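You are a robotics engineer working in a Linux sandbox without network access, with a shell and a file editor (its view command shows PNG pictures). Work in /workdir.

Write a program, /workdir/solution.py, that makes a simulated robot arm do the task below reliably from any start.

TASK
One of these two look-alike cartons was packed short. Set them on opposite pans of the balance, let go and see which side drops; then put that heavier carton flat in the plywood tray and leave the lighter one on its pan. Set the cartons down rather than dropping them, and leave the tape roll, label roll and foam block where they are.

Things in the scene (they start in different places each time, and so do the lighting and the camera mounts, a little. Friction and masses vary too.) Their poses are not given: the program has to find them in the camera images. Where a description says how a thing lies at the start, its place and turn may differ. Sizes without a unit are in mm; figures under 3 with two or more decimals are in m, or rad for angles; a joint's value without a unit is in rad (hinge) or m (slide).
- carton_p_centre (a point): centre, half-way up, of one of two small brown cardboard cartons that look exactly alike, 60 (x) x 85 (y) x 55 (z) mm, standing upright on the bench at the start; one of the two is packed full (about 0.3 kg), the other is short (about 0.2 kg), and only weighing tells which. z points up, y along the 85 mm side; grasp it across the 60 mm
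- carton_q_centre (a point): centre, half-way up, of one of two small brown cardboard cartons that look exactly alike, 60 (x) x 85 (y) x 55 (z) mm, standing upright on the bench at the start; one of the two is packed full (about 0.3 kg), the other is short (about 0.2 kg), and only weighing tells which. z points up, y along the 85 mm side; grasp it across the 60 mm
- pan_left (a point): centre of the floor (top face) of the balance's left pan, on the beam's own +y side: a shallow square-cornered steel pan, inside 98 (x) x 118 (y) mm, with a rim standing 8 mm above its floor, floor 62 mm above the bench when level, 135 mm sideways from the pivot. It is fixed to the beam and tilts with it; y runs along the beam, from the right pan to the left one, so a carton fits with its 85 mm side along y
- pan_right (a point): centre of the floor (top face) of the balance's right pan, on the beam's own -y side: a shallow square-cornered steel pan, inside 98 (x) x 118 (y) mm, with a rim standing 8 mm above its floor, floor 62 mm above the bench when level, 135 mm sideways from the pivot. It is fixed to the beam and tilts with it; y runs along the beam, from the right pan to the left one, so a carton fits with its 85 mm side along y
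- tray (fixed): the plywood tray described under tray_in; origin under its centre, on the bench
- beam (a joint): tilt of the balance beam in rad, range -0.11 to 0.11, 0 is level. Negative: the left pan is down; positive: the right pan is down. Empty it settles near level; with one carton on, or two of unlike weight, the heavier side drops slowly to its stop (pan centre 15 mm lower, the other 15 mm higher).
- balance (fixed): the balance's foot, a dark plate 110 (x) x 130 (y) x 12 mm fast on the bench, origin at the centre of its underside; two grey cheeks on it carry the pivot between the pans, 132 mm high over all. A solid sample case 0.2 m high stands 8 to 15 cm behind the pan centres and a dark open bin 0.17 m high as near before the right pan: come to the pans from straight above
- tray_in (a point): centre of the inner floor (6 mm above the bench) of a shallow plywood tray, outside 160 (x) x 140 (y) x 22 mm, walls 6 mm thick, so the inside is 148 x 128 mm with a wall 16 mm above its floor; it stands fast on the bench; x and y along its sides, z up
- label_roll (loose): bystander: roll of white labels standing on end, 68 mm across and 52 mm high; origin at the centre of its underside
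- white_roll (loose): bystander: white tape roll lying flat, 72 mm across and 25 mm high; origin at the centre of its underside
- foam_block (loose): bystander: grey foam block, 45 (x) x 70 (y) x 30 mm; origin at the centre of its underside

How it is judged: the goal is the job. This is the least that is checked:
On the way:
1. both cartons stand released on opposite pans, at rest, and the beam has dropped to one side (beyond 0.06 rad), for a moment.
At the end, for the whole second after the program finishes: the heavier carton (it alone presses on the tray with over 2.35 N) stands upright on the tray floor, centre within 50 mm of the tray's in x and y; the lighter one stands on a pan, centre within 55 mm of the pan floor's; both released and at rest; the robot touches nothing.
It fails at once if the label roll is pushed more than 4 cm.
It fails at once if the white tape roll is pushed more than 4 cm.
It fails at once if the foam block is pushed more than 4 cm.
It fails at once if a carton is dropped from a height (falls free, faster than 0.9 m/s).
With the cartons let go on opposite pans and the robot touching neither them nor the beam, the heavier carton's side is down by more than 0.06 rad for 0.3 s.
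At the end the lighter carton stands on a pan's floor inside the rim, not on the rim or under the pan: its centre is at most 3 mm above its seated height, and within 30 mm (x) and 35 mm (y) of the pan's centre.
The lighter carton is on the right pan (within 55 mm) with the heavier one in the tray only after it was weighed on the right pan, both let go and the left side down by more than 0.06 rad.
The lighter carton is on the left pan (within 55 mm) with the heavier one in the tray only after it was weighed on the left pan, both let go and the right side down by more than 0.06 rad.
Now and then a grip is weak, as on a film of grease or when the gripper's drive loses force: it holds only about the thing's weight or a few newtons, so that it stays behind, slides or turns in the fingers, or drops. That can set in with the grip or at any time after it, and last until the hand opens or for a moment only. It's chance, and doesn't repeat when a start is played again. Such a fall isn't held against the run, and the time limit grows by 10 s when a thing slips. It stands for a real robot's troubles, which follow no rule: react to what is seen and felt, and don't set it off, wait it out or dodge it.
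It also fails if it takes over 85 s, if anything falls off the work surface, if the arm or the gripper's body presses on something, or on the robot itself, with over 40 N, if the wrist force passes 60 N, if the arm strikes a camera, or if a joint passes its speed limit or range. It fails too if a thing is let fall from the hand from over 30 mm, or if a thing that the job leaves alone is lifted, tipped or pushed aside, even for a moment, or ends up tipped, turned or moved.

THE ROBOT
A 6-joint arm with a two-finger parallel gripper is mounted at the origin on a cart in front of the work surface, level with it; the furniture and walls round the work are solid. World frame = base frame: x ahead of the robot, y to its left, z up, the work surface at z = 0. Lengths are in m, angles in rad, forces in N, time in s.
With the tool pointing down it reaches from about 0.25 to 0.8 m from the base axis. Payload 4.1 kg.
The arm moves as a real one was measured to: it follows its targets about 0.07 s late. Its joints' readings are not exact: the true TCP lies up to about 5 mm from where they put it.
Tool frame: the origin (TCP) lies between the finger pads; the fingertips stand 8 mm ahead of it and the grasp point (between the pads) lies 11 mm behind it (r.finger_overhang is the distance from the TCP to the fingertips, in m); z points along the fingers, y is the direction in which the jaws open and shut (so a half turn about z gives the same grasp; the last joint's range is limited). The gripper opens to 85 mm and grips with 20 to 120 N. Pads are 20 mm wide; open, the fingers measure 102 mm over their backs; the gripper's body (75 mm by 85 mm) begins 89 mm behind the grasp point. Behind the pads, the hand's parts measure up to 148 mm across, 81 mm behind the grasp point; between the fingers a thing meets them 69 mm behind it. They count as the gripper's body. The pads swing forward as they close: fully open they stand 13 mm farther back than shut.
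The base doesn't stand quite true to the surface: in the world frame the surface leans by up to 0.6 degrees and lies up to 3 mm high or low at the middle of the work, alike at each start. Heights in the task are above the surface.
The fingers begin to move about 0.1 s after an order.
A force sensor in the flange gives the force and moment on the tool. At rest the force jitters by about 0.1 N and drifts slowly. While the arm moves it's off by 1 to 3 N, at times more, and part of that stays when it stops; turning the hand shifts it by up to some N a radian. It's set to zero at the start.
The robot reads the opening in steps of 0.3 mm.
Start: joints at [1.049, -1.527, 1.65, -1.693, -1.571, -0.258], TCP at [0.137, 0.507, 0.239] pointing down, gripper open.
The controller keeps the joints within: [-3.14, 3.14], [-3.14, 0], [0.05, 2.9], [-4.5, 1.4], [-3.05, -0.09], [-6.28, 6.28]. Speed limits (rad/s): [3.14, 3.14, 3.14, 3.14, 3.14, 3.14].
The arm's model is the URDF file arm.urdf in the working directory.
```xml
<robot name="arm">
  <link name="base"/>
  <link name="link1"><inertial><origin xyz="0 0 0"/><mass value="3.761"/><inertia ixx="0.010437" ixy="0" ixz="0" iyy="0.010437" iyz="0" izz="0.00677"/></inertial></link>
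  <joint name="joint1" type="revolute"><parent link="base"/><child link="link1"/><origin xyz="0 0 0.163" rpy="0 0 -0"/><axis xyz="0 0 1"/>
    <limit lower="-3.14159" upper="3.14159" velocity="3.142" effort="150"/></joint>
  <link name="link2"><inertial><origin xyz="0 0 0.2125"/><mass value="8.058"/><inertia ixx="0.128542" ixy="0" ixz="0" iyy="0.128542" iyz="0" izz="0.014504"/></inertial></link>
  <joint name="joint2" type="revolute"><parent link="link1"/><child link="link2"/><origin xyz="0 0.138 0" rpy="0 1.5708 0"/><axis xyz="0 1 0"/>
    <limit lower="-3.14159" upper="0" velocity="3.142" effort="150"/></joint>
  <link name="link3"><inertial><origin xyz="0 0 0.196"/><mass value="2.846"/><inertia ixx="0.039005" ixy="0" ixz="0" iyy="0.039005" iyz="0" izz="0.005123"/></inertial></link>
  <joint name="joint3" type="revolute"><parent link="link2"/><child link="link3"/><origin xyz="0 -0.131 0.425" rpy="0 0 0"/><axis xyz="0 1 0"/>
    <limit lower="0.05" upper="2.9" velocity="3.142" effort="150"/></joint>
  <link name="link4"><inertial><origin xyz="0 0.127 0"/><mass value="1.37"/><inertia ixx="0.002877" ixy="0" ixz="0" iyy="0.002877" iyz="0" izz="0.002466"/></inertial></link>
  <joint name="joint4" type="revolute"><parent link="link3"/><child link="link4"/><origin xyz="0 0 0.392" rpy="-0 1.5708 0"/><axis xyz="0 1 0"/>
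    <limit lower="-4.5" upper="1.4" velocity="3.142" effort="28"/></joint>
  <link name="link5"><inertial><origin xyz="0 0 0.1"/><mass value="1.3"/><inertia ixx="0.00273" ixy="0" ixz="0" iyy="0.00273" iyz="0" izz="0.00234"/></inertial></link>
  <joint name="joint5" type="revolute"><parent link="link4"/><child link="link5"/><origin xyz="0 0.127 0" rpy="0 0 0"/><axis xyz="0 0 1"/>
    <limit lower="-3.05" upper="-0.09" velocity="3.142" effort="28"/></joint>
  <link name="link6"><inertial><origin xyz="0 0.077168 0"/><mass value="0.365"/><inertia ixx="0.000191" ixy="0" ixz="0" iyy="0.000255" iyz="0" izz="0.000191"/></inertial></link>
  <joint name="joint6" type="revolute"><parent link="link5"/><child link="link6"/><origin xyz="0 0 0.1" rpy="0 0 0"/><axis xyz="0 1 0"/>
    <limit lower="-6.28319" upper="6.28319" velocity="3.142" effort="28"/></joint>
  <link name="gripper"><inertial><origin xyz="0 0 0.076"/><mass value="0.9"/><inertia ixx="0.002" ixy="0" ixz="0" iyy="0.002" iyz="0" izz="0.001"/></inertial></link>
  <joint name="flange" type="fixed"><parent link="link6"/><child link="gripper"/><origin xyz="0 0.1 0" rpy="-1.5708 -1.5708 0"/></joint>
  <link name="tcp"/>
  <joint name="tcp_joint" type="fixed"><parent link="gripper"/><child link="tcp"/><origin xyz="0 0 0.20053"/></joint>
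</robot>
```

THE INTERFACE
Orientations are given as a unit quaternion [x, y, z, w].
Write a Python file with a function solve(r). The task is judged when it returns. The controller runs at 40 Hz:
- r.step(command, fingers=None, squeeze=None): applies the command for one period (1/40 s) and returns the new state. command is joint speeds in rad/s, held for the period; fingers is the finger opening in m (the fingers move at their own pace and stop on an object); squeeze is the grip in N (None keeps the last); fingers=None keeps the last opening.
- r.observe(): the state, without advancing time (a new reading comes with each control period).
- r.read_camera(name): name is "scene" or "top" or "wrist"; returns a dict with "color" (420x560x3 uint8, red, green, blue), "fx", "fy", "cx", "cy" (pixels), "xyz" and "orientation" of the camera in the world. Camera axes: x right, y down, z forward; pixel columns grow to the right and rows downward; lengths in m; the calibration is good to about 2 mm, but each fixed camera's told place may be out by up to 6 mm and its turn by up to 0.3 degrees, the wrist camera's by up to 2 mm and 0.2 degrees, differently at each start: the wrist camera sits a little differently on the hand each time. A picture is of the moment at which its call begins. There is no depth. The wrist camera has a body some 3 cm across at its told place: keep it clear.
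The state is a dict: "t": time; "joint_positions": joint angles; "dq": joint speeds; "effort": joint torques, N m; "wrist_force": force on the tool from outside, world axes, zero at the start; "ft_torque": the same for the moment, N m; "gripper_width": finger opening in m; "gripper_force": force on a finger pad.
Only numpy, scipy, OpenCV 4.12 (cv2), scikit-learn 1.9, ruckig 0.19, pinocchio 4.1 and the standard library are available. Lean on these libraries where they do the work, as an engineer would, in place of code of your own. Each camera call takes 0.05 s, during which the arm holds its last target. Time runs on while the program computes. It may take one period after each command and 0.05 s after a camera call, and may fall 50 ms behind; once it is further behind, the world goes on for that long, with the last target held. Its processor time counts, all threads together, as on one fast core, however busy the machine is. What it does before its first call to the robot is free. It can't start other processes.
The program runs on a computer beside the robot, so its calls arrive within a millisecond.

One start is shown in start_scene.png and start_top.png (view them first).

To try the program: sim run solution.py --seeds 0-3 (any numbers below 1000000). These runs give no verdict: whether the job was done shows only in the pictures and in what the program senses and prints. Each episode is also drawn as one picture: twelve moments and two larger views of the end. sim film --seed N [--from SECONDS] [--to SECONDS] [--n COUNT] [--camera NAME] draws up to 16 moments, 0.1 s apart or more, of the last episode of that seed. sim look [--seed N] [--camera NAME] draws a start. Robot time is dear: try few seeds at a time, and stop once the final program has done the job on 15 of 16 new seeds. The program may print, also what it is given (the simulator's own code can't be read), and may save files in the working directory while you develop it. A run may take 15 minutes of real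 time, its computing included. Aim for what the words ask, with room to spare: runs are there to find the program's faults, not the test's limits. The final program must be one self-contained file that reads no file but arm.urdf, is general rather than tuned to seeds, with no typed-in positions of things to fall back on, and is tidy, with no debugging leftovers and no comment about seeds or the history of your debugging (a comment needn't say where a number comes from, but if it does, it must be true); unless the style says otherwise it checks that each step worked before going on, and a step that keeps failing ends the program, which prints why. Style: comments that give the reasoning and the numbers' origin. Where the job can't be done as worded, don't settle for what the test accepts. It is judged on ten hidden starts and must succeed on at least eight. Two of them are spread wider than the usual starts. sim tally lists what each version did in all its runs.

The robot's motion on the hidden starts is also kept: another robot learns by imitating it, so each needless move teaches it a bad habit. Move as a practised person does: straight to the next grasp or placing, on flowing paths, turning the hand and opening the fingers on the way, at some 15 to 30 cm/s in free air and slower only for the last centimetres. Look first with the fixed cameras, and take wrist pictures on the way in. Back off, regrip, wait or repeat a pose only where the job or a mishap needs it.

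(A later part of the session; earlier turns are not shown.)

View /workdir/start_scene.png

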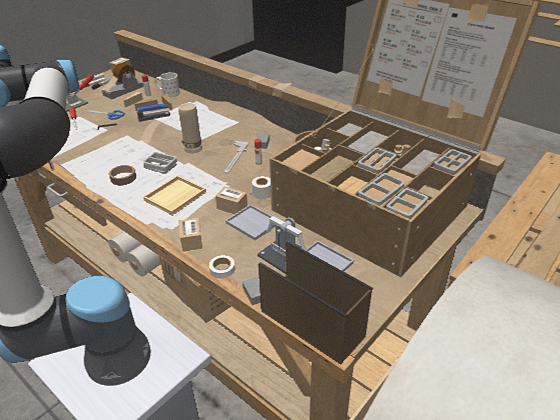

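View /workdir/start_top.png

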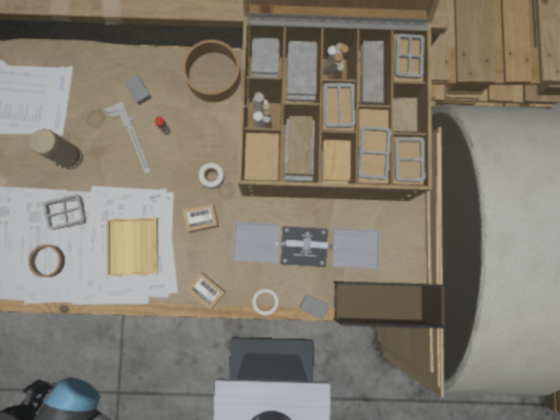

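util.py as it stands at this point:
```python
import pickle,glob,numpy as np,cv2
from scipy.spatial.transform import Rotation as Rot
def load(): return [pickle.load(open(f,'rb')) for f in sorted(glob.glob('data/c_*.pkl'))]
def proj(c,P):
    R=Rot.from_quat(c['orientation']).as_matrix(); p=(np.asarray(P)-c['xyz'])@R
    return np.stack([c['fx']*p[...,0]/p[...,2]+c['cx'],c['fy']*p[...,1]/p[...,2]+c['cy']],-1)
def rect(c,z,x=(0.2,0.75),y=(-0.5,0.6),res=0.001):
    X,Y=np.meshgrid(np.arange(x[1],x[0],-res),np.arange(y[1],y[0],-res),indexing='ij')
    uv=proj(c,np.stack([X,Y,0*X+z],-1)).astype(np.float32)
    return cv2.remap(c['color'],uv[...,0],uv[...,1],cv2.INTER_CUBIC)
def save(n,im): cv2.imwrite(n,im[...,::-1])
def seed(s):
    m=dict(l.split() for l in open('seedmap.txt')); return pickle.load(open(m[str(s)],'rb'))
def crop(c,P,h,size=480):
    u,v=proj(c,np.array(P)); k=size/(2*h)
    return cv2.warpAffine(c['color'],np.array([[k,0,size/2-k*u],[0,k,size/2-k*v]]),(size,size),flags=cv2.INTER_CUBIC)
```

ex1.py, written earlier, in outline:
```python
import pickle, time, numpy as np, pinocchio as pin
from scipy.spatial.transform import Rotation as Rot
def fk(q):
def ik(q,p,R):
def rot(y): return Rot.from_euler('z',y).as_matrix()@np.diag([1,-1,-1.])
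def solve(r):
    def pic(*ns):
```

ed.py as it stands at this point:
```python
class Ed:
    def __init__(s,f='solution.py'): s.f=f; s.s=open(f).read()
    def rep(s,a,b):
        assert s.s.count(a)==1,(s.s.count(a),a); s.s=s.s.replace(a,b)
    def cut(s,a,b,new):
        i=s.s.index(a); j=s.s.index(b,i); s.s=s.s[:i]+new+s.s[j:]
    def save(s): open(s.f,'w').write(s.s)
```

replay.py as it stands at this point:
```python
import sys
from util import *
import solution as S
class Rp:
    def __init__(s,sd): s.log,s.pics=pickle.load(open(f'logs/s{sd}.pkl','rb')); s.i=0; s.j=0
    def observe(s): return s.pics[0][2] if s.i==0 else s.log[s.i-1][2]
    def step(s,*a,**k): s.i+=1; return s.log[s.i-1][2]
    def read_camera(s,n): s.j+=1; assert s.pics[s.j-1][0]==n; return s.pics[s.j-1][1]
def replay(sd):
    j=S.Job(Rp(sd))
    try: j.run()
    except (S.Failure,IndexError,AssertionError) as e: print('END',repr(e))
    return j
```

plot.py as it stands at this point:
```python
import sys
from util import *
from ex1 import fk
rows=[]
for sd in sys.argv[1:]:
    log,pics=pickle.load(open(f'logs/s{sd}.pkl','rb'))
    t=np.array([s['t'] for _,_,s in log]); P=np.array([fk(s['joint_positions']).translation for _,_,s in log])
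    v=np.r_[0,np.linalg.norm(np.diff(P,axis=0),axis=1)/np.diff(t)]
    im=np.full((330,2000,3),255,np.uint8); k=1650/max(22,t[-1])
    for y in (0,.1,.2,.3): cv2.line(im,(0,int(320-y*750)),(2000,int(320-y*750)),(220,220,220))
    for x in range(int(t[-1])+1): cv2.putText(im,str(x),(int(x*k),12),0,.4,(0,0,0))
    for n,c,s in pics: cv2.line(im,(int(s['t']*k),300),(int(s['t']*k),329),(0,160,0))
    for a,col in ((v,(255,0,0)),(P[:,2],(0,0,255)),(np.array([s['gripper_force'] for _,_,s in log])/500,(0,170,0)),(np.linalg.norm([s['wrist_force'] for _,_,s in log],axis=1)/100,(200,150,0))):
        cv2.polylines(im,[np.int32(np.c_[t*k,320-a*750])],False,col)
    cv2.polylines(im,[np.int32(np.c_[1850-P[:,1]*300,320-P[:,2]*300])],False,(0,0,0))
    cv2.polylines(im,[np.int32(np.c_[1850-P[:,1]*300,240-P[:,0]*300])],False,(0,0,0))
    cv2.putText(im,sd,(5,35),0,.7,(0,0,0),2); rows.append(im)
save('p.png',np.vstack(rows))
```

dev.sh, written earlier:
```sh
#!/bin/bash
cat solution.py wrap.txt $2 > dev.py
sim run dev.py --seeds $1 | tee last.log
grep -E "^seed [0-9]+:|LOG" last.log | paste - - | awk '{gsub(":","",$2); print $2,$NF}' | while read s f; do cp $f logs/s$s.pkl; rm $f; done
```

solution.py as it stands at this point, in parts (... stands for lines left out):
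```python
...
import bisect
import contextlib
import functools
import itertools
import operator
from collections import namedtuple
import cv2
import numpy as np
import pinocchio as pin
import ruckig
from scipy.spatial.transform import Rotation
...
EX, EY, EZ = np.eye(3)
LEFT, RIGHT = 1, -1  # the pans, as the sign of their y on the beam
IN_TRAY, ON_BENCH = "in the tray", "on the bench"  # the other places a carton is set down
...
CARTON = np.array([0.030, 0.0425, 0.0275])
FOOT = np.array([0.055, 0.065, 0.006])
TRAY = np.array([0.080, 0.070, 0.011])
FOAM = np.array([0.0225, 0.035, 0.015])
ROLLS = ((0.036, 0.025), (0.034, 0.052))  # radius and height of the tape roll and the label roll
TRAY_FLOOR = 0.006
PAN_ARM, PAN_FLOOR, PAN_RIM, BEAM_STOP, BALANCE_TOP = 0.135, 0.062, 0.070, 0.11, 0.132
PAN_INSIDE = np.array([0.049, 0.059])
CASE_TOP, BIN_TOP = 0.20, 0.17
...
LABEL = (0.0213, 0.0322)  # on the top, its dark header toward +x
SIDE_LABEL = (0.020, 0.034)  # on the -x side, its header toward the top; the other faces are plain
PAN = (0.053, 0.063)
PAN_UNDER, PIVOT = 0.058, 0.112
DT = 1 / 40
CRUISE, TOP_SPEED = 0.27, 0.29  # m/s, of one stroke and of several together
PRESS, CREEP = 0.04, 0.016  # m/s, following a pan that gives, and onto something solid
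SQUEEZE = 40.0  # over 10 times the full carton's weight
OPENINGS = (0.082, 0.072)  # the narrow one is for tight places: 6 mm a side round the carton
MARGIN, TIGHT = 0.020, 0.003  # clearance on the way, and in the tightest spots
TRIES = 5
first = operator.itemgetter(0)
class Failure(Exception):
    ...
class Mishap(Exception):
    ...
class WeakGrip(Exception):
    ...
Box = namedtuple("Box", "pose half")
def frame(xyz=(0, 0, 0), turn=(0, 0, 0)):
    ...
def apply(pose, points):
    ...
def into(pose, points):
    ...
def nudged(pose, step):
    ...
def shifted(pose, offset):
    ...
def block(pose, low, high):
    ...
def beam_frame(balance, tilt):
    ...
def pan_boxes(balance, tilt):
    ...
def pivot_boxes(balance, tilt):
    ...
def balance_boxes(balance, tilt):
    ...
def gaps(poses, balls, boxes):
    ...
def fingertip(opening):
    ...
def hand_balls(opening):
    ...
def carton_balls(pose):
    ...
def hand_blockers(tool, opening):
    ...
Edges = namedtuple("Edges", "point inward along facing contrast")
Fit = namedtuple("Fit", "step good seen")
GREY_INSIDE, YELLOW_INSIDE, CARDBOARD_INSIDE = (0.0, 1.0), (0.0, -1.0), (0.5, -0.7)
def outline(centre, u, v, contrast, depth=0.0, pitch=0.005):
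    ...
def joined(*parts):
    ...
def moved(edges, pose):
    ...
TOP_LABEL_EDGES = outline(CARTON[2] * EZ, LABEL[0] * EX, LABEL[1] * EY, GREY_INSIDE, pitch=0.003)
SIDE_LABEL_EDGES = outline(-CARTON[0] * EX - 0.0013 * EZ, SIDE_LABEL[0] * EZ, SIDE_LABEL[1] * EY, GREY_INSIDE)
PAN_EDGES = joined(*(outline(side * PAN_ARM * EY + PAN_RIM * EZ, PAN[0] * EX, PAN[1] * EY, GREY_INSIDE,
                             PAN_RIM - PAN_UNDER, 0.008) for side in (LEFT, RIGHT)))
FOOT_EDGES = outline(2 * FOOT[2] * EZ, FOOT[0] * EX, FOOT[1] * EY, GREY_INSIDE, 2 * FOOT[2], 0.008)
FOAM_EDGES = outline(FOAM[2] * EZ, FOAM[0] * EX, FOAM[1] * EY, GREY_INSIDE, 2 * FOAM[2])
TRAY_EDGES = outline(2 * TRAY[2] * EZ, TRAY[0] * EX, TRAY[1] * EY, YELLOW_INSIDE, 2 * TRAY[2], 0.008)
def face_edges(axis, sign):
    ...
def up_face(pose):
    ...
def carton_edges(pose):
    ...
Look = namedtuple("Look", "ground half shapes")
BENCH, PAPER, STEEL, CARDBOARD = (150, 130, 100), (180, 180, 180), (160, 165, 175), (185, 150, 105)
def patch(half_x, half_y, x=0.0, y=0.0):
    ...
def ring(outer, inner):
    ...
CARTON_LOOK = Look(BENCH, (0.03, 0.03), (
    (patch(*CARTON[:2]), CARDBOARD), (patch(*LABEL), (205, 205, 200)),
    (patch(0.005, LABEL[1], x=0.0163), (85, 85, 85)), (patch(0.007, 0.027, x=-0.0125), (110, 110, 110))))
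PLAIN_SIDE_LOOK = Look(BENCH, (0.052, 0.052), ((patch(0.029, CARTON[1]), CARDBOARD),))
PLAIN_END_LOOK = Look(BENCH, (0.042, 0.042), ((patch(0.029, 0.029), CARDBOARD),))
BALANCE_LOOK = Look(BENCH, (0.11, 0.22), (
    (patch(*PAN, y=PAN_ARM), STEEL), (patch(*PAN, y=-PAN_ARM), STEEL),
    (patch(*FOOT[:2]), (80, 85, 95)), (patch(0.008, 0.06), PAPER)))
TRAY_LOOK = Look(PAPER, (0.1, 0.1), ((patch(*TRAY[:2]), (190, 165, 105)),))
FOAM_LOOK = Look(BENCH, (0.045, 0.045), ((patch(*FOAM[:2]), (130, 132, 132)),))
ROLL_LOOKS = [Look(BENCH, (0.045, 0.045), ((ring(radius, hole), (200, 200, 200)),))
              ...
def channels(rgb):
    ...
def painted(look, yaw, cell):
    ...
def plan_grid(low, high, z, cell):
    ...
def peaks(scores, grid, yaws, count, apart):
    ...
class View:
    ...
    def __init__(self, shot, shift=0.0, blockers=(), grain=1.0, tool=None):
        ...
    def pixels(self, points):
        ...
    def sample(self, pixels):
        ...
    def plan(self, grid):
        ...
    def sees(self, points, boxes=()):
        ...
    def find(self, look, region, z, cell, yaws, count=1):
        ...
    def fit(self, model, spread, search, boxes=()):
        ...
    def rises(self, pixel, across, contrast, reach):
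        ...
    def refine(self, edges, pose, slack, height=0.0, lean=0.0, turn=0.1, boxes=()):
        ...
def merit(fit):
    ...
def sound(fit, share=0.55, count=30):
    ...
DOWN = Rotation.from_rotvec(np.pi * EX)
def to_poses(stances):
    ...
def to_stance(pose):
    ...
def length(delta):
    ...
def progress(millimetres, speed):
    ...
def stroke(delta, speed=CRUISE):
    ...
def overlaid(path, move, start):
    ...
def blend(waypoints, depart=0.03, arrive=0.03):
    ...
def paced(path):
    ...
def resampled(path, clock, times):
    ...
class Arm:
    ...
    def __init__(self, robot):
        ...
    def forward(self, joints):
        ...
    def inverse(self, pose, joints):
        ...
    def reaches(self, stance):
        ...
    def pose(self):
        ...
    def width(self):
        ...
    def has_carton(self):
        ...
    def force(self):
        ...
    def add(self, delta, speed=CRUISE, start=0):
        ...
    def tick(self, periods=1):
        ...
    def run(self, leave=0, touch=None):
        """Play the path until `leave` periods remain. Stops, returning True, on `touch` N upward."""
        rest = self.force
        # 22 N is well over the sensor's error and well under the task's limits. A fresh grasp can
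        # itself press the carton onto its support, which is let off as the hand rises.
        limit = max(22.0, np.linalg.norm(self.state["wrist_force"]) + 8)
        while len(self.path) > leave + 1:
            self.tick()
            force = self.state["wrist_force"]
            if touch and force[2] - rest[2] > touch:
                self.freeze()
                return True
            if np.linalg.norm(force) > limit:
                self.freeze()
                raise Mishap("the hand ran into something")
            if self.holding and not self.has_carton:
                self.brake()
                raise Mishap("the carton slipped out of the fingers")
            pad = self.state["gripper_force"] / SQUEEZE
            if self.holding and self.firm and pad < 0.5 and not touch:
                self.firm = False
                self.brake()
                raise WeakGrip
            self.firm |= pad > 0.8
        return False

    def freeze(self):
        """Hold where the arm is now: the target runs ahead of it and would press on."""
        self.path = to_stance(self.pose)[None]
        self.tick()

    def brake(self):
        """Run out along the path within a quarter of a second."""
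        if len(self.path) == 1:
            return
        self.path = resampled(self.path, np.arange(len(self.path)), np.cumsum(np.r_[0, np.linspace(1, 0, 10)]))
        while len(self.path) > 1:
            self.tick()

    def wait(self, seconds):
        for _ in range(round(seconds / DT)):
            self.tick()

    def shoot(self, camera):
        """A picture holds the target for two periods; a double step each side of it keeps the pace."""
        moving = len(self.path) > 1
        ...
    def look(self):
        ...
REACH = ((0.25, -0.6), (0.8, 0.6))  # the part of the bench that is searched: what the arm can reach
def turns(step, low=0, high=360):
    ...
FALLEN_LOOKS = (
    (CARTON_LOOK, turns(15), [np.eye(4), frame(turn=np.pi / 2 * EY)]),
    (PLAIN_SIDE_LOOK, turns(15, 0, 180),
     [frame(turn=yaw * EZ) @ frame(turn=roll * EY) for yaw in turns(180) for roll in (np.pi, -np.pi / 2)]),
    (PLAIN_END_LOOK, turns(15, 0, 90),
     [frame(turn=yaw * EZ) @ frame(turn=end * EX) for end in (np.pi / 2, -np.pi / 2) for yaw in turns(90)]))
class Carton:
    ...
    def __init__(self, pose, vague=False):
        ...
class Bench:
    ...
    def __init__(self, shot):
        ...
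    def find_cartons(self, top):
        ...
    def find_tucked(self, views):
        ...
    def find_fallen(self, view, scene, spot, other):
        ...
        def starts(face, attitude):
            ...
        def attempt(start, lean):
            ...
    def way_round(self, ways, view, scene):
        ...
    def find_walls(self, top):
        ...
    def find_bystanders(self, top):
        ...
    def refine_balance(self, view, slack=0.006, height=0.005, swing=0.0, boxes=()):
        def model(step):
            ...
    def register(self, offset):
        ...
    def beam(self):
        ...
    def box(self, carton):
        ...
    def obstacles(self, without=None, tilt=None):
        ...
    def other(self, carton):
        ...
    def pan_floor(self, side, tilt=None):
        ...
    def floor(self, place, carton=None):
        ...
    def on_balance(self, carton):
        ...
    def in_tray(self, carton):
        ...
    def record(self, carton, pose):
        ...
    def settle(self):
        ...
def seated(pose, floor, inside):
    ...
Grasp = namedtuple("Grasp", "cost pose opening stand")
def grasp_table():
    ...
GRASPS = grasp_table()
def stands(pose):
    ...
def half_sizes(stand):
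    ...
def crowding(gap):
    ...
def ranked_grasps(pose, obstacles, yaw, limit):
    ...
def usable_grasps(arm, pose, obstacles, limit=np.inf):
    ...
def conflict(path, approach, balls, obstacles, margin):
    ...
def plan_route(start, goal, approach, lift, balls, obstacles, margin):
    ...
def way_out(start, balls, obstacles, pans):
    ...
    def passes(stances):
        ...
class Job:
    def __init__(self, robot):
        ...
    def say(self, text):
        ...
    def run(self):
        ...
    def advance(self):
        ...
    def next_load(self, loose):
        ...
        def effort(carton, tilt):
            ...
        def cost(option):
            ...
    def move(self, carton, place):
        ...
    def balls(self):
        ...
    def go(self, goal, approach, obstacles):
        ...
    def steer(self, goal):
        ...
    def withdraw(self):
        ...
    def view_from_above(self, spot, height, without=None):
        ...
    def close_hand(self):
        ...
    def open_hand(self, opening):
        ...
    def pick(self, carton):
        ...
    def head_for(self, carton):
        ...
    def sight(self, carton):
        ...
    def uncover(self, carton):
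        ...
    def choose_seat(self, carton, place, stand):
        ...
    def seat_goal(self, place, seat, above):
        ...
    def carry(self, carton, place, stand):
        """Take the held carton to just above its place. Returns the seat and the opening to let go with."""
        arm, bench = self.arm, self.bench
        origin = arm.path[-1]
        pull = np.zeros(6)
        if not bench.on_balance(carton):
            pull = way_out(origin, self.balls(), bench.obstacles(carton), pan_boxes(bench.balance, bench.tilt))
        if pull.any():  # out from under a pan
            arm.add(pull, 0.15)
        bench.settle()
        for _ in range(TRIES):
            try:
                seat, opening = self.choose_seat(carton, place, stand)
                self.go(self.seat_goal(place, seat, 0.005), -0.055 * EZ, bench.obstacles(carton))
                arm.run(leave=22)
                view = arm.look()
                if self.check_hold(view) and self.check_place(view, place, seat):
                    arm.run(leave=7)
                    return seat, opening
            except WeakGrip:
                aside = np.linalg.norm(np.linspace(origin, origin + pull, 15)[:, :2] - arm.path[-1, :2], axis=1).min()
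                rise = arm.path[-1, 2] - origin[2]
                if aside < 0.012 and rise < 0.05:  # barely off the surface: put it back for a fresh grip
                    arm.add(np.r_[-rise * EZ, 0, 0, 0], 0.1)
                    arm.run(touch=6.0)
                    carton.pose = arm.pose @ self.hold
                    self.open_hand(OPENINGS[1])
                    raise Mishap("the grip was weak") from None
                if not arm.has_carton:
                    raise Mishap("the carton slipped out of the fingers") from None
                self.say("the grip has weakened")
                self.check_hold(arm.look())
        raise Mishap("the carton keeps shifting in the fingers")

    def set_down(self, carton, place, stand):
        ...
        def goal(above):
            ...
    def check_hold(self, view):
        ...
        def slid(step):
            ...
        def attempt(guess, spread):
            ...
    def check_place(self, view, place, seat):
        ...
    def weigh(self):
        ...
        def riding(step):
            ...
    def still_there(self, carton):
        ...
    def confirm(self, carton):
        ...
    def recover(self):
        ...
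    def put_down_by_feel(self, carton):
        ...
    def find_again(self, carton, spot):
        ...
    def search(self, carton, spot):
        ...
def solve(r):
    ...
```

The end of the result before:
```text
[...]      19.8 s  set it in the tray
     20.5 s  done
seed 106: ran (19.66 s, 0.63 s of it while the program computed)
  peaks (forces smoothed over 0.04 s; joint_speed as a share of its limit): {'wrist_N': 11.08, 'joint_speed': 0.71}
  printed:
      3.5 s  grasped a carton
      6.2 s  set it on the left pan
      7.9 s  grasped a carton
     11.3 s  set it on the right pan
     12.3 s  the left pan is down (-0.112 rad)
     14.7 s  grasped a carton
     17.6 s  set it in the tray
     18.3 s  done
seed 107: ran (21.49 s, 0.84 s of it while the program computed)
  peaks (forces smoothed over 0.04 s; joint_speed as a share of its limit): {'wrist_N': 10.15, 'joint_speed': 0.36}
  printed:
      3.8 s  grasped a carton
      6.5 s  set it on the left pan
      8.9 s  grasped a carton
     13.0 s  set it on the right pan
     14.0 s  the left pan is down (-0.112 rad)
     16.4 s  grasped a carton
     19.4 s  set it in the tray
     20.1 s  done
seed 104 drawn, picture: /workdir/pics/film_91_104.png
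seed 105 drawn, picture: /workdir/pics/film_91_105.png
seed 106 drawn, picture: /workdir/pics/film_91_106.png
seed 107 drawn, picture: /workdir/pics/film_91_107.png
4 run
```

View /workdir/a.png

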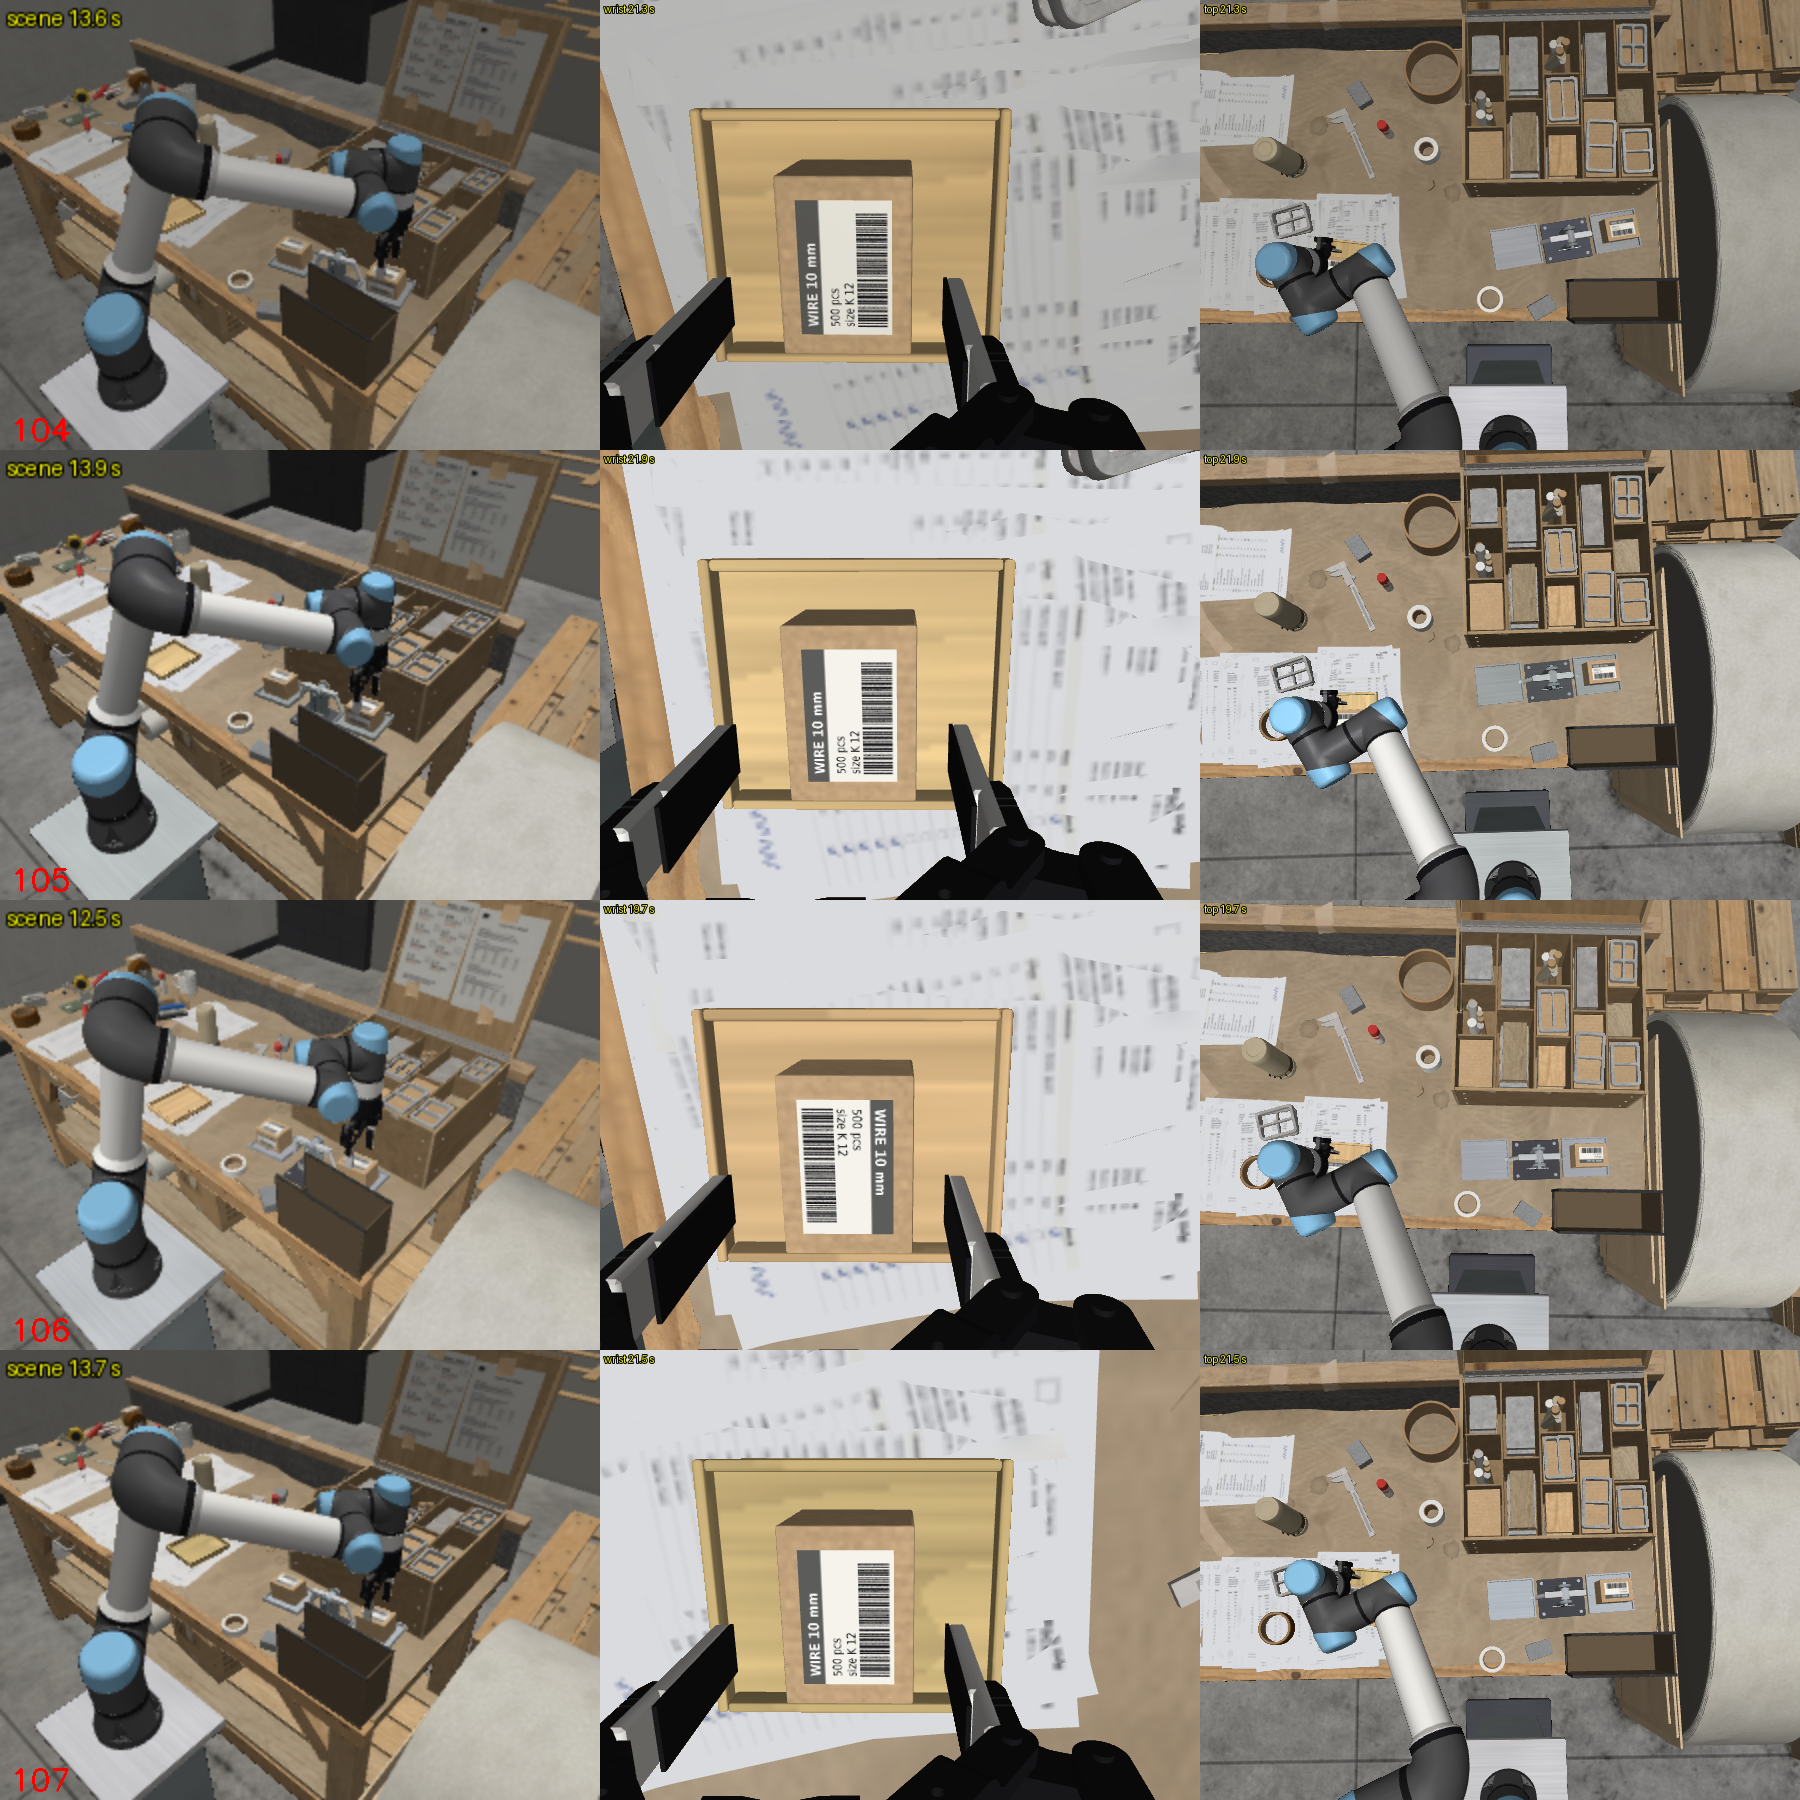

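```bash
cd /workdir && sim film --seed 105 --from 7.6 --to 10.6 --n 16 --camera wrist; sim tally | tail -1
```

```text
picture: /workdir/pics/part_0_105.png
version 13, solution.py as it stands: 8 runs, on seeds 100-107; peak wrist force 43 N, highest fall 2 mm, largest shift of a thing to be left alone 0 mm
```

View /workdir/pics/part_0_105.png

```bash
cd /workdir && ls -la logs; python - <<'E'
from util import *
from ex1 import fk
np.set_printoptions(precision=4,suppress=True,linewidth=200)
for f in sorted(glob.glob('logs/s*.pkl')):
    log,_=pickle.load(open(f,'rb'))
    for i,(c,fi,s) in enumerate(log):
        if i and fi==0.04 and s['gripper_width']<0.05 and log[i-1][2]['gripper_width']>=0.05:
            print(f,s['t'])
            if int(f[6:8])<60:
              for c,fi,s in log[i-22:i+12]: print('  %.3f'%s['t'],fk(s['joint_positions']).translation[2].round(4),s['wrist_force'].round(1),fi,'%.4f %.1f'%(s['gripper_width'],s['gripper_force']))
E
```

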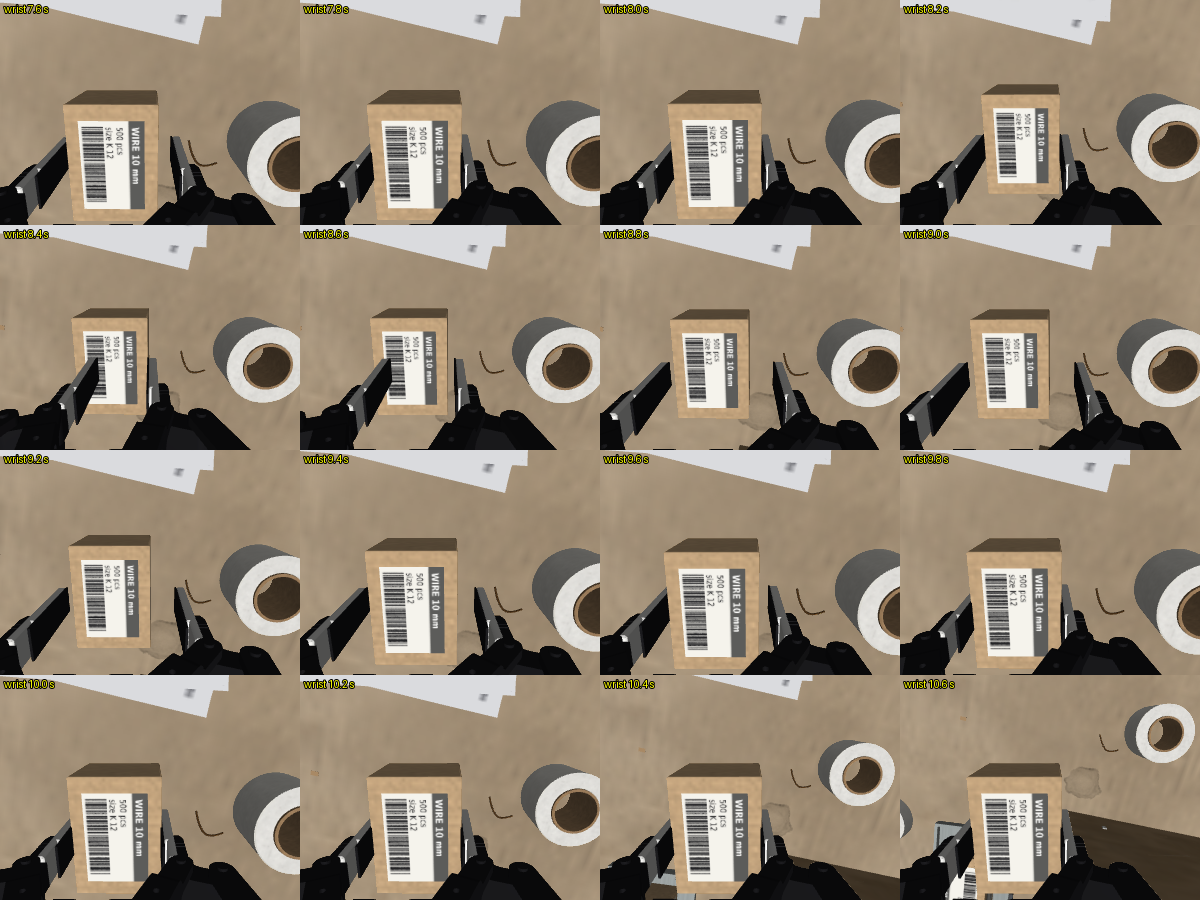

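```text
total 216564
drwxr-xr-x 2 agent agent     4096 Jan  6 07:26 .
drwxr-xr-x 5 agent agent     4096 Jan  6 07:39 ..
-rw-r--r-- 1 agent agent 16686330 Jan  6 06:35 s24.pkl
-rw-r--r-- 1 agent agent 10935981 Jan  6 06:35 s25.pkl
-rw-r--r-- 1 agent agent 13797875 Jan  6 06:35 s26.pkl
-rw-r--r-- 1 agent agent 10934675 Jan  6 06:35 s27.pkl
-rw-r--r-- 1 agent agent 15313905 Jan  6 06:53 s30.pkl
-rw-r--r-- 1 agent agent 10954249 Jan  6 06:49 s38.pkl
-rw-r--r-- 1 agent agent 13114136 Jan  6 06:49 s41.pkl
-rw-r--r-- 1 agent agent 10248457 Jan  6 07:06 s43.pkl
-rw-r--r-- 1 agent agent 10261307 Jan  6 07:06 s44.pkl
-rw-r--r-- 1 agent agent 10229775 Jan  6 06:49 s55.pkl
-rw-r--r-- 1 agent agent 10958543 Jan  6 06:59 s60.pkl
-rw-r--r-- 1 agent agent  6566759 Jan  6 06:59 s61.pkl
-rw-r--r-- 1 agent agent 27708694 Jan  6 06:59 s62.pkl
-rw-r--r-- 1 agent agent 17550297 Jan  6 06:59 s63.pkl
-rw-r--r-- 1 agent agent 10962159 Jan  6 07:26 s64.pkl
-rw-r--r-- 1 agent agent 11667721 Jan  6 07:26 s65.pkl
-rw-r--r-- 1 agent agent 13830757 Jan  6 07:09 s66.pkl
logs/s41.pkl 3.2417
  2.692 0.0197 [ 0.6 -0.1  0.3] 0.04 0.0688 0.0
  2.717 0.0197 [ 0.5 -0.2  0.2] 0.04 0.0648 0.0
  2.742 0.0197 [ 0.5 -0.1  0.2] 0.04 0.0612 0.0
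  2.767 0.0199 [-2.9 -2.9 14.5] 0.04 0.0586 41.3
  2.792 0.0202 [-1.6 -1.4  5.3] 0.04 0.0582 41.9
  2.817 0.0202 [-1.5 -1.   7.8] 0.04 0.0582 42.2
  2.842 0.0202 [-1.4 -0.9  7.3] 0.04 0.0582 42.2
  2.867 0.0202 [ 0.1 -0.6  4.6] 0.04 0.0582 42.0
  2.892 0.0203 [1.3 0.1 0.1] 0.04 0.0582 42.7
  2.917 0.0204 [ 0.2  0.3 -2.5] 0.04 0.0582 43.1
  2.942 0.0208 [ 0.1  0.5 -2.4] 0.04 0.0582 43.1
  2.967 0.0216 [ 0.6  0.3 -2.5] 0.04 0.0582 43.1
  2.992 0.023 [ 0.9  0.1 -1.9] 0.04 0.0595 14.1
  3.017 0.0249 [ 1.5  0.1 -1.9] 0.04 0.0595 10.3
  3.042 0.0275 [ 1.6 -3.  -2.2] 0.04 0.0599 5.7
  3.067 0.0307 [ 0.2 -0.3 -1.8] 0.04 0.0599 5.3
  3.092 0.0347 [-0.2 -0.1 -2.5] 0.04 0.0599 4.8
  3.117 0.0392 [ 0.3 -0.6 -1.4] 0.04 0.0599 4.3
  3.142 0.0444 [ 0.9  0.3 -2.4] 0.04 0.0599 3.8
  3.167 0.05 [ 0.5  1.6 -1.3] 0.04 0.0599 3.2
  3.192 0.0561 [ 0.6  1.  -1.4] 0.04 0.0595 2.3
  3.217 0.0625 [ 1.   0.3 -1.1] 0.04 0.0553 0.0
  3.242 0.069 [ 0.8  1.8 -1.8] 0.04 0.0493 0.0
  3.267 0.0757 [ 0.6  0.7 -1.8] 0.04 0.0438 0.0
  3.292 0.0824 [ 0.3 -0.2 -0.9] 0.04 0.0408 0.0
  3.317 0.0889 [-0.   0.1  0.7] 0.04 0.0401 0.0
  3.342 0.0951 [ 0.3 -0.2  0.2] 0.04 0.0401 0.0
  3.367 0.1005 [ 0.4 -0.2  1.6] 0.04 0.0401 0.0
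  3.392 0.1052 [ 1.  -1.3  2.2] 0.04 0.0401 0.0
  3.417 0.109 [1.  0.1 1. ] 0.04 0.0401 0.0
  3.442 0.1121 [ 0.5 -0.1  1.5] 0.04 0.0401 0.0
  3.467 0.1145 [ 0.7 -1.4  1.5] 0.04 0.0401 0.0
  3.492 0.1161 [ 0.8 -1.   1.8] 0.04 0.0401 0.0
  3.517 0.1171 [ 0.1 -0.5  1.7] 0.082 0.0401 0.0
logs/s61.pkl 9.6667
logs/s62.pkl 15.175
logs/s62.pkl 43.525
logs/s63.pkl 4.5917
logs/s66.pkl 4.025
```

```bash
cd /workdir && python - <<'E'
from ed import Ed
for f in ('solution.py','dbg_solution.py'):
    e=Ed(f)
    e.cut('''    def brake(self):''','''    def wait(self''','''    def brake(self):
        """Run out along the path at 2.5 m/s^2: a hand that has just begun to lift stays round its carton."""
        ahead = np.r_[self.path[:20], self.path[:20][-1:]]
        steps = [length(delta) for delta in np.diff(ahead, axis=0)]
        slowing = np.arange(steps[0], 0, -2.5 * DT ** 2)[1:]
        self.path = resampled(ahead, np.cumsum([0, *steps]), np.cumsum([0, *slowing]))
        while len(self.path) > 1:
            self.tick()

''')
    e.rep('''            if self.holding and not self.has_carton:
                self.brake()
''','''            if self.holding and not self.has_carton:
                if touch:  # on the way down, where the empty fingers would shut onto the carton's top
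                    self.freeze()
                self.brake()
''')
    e.rep('''            except WeakGrip:
                aside =''','''            except WeakGrip:
                if not arm.has_carton:
                    raise Mishap("the carton slipped out of the fingers") from None
                aside =''')
    e.rep('''                    arm.add(np.r_[-rise * EZ, 0, 0, 0], 0.1)
''','''                    arm.add(np.r_[-rise * EZ, 0, 0, 0], PRESS)
''')
    e.rep('''                if not arm.has_carton:
                    raise Mishap("the carton slipped out of the fingers") from None
                self.say("the grip has weakened")
''','''                self.say("the grip has weakened")
''')
    e.save()
E
cat > t6.py <<'E'
# offline: how far does the hand rise when the pad force collapses n periods after lift-off?
from replay import *
class R:
    def __init__(s): s.q=np.array([1.049,-1.527,1.65,-1.693,-1.571,-0.258])
    def observe(s): return dict(joint_positions=s.q,wrist_force=np.zeros(3),gripper_width=.06,gripper_force=44)
    def step(s,c,**k): s.q=s.q+c/40; return s.observe()
for n in (0,4,7,8,9,11,14,30,200):
    a=S.Arm(R()); p=a.path[0].copy(); a.path=S.blend([p,p+[0,0,.1,0,0,0],p+[.3,0,.1,0,0,0]])
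    for _ in range(n): a.tick()
    z=a.path[0]-p; a.brake(); print(n,z[:3].round(4),(a.path[0]-p)[:3].round(4))
E
python t6.py; sed -n '/def carry/,/keeps shifting/p' solution.py
```

```text
0 [0. 0. 0.] [0. 0. 0.]
4 [0.     0.     0.0011] [0.     0.     0.0011]
7 [0.     0.     0.0058] [0.    0.    0.007]
8 [0.     0.     0.0086] [0.     0.     0.0108]
9 [0.    0.    0.012] [0.     0.     0.0156]
11 [0.     0.     0.0209] [0.     0.     0.0271]
14 [0.0001 0.     0.0376] [0.0008 0.     0.0467]
30 [0.0662 0.     0.0999] [0.0774 0.     0.1   ]
200 [0.3 0.  0.1] [0.3 0.  0.1]
    def carry(self, carton, place, stand):
        """Take the held carton to just above its place. Returns the seat and the opening to let go with."""
        arm, bench = self.arm, self.bench
        origin = arm.path[-1]
        pull = np.zeros(6)
        if not bench.on_balance(carton):
            pull = way_out(origin, self.balls(), bench.obstacles(carton), pan_boxes(bench.balance, bench.tilt))
        if pull.any():  # out from under a pan
            arm.add(pull, 0.15)
        bench.settle()
        for _ in range(TRIES):
            try:
                seat, opening = self.choose_seat(carton, place, stand)
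                self.go(self.seat_goal(place, seat, 0.005), -0.055 * EZ, bench.obstacles(carton))
                arm.run(leave=22)
                view = arm.look()
                if self.check_hold(view) and self.check_place(view, place, seat):
                    arm.run(leave=7)
                    return seat, opening
            except WeakGrip:
                if not arm.has_carton:
                    raise Mishap("the carton slipped out of the fingers") from None
                aside = np.linalg.norm(np.linspace(origin, origin + pull, 15)[:, :2] - arm.path[-1, :2], axis=1).min()
                rise = arm.path[-1, 2] - origin[2]
                if aside < 0.012 and rise < 0.05:  # barely off the surface: put it back for a fresh grip
                    arm.add(np.r_[-rise * EZ, 0, 0, 0], PRESS)
                    arm.run(touch=6.0)
                    carton.pose = arm.pose @ self.hold
                    self.open_hand(OPENINGS[1])
                    raise Mishap("the grip was weak") from None
                self.say("the grip has weakened")
                self.check_hold(arm.look())
        raise Mishap("the carton keeps shifting in the fingers")
```

```bash
cd /workdir && cat > weak.txt <<'E'
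def HOOK(log, fingers, squeeze): return fingers, squeeze
_tick = Arm.tick
def tick(self, periods=1, S={'n':0,'was':False,'k':0}):
    _tick(self, periods)
    if self.holding and not S['was']: S['n']+=1; S['k']=0
    S['was']=self.holding; S['k']+=1
    at={1:9,3:60,4:12}.get(S['n'])
    if self.holding and at and at<=S['k']<at+12: self.state=dict(self.state,gripper_force=5.0)
Arm.tick = tick
E
sed -i 's/^cat solution.py/cat ${SRC:-solution.py}/' dev.sh; SRC=dbg_solution.py ./dev.sh 105 weak.txt; python plot.py 105
```

View /workdir/p.png

```text
seed 105: ran (24.12 s, 0.3 s of it while the program computed)
  peaks (forces smoothed over 0.04 s; joint_speed as a share of its limit): {'wrist_N': 11.63, 'joint_speed': 0.54}
  printed:
      0.0 s  DBG grasp 0.72 [ 0.506  0.139  0.022  0.716 -0.     0.   ] 0.082
      2.3 s  DBG sight [ 0.0006 -0.0076 -0.0029  0.      0.      0.0092] (108, 109) [0.463 0.182 0.127]
      3.2 s  grasped a carton
      3.2 s  DBG seat 0.92 [0.     0.002  0.0275] 0.082 [0.558 0.016 0.081 1.648 0.    0.   ]
      4.1 s  mishap: the grip was weak
      4.3 s  DBG stayed [-0.0011 -0.0027  0.0003 -0.     -0.      0.0025] (102, 114)
      4.3 s  DBG confirm top [ 0.     -0.0001 -0.     -0.      0.     -0.0017] (128, 128)
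      4.3 s  DBG grasp 0.42 [ 0.505  0.129  0.02   0.727 -0.    -0.   ] 0.082
      4.5 s  DBG sight [ 0.      0.      0.     -0.      0.      0.0004] (100, 114) [0.506 0.132 0.02 ]
      4.9 s  grasped a carton
      4.9 s  DBG seat 0.92 [0.     0.002  0.0275] 0.082 [0.558 0.016 0.081 1.648 0.    0.   ]
      6.2 s  DBG hold [ 0.0001  0.0017  0.0004 -0.0003] (100, 105)
      6.2 s  DBG balance True [ 0.003  -0.0003  0.0001] -0.001
      7.2 s  DBG touch False [-0.0003  0.0005  0.002 ]
      7.5 s  DBG released [ 0.      0.0005 -0.0004 -0.0094 -0.0203  0.0049] (115, 116) [-0.0002  0.0028  0.0292]
      7.5 s  set it on the left pan
      7.5 s  DBG grasp 0.18 [0.634 0.208 0.019 1.798 0.    0.   ] 0.082
      8.7 s  DBG sight [-0.0008  0.0039  0.0008 -0.      0.      0.0194] (128, 128) [0.6   0.155 0.114]
      9.6 s  grasped a carton
      9.6 s  DBG seat 0.19 [ 0.     -0.002   0.0275] 0.082 [ 0.584 -0.26   0.097  1.662 -0.11  -0.01 ]
     11.2 s  the grip has weakened
     11.2 s  DBG hold [-0.0016  0.0016  0.0002 -0.005 ] (84, 105)
     11.2 s  DBG seat 0.08 [ 0.     -0.002   0.0275] 0.082 [ 0.582 -0.258  0.097  1.662 -0.105 -0.01 ]
     12.2 s  DBG hold [ 0.      0.     -0.0001 -0.002 ] (97, 105)
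     12.2 s  DBG balance True [-0.0025 -0.0017  0.0002] -0.110
     13.2 s  DBG touch False [-0.     -0.0001  0.0004]
     13.5 s  DBG released [ 0.0008 -0.0007  0.0105 -0.0575 -0.0451  0.0041] (97, 98) [ 0.0007 -0.0028  0.0384]
     13.5 s  set it on the right pan
     14.2 s  DBG confirm top [ 0.0014  0.0012 -0.     -0.      0.     -0.0175] (128, 128)
     14.2 s  DBG weigh [-0.1183 -0.0008 -0.0012] (128, 128)
     14.5 s  DBG weigh [-0.1191 -0.0007 -0.0012] (128, 128)
     14.5 s  the left pan is down (-0.119 rad)
     14.5 s  DBG grasp 0.07 [ 0.557  0.01   0.067  1.665 -0.11  -0.01 ] 0.082
     15.9 s  DBG sight [ 0.0012  0.0031 -0.0005 -0.      0.     -0.0027] (92, 92) [ 0.562 -0.051  0.165]
     16.9 s  grasped a carton
     16.9 s  DBG seat 0.15 [0.     0.     0.0275] 0.082 [ 0.473  0.433  0.025  1.566 -0.     0.   ]
     18.2 s  mishap: the grip was weak
     18.4 s  DBG stayed [ 0.0014 -0.0009  0.0014 -0.     -0.      0.0004] (104, 115)
     18.4 s  DBG confirm top [-0.002   0.0021 -0.      0.      0.     -0.0155] (128, 128)
     18.4 s  DBG grasp 0.07 [ 0.559  0.012  0.068  1.663 -0.101 -0.009] 0.082
     18.6 s  DBG sight [-0.      0.0004  0.0004 -0.     -0.     -0.0005] (93, 114) [0.558 0.013 0.067]
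     19.1 s  grasped a carton
     19.1 s  DBG seat 0.14 [0.     0.     0.0275] 0.082 [ 0.473  0.433  0.025  1.566 -0.     0.   ]
     21.2 s  DBG hold [ 0.      0.0017  0.0005 -0.0038] (91, 105)
     21.2 s  DBG tray [-0.0034  0.003  -0.0005  0.     -0.      0.0171] (56, 56)
     21.8 s  DBG touch True [-0.0001 -0.0002  0.0015]
     22.1 s  DBG released [-0.0005 -0.0012 -0.0009 -0.0091 -0.0144  0.0042] (95, 116) [-0.0006 -0.0013  0.0282]
     22.1 s  set it in the tray
     22.8 s  DBG confirm top [-0.002   0.0032 -0.     -0.      0.     -0.0149] (127, 128)
     22.8 s  done
    LOG logs/1799221596773434641.pkl
seed 105 drawn, picture: /workdir/pics/film_92_105.png
1 run
```

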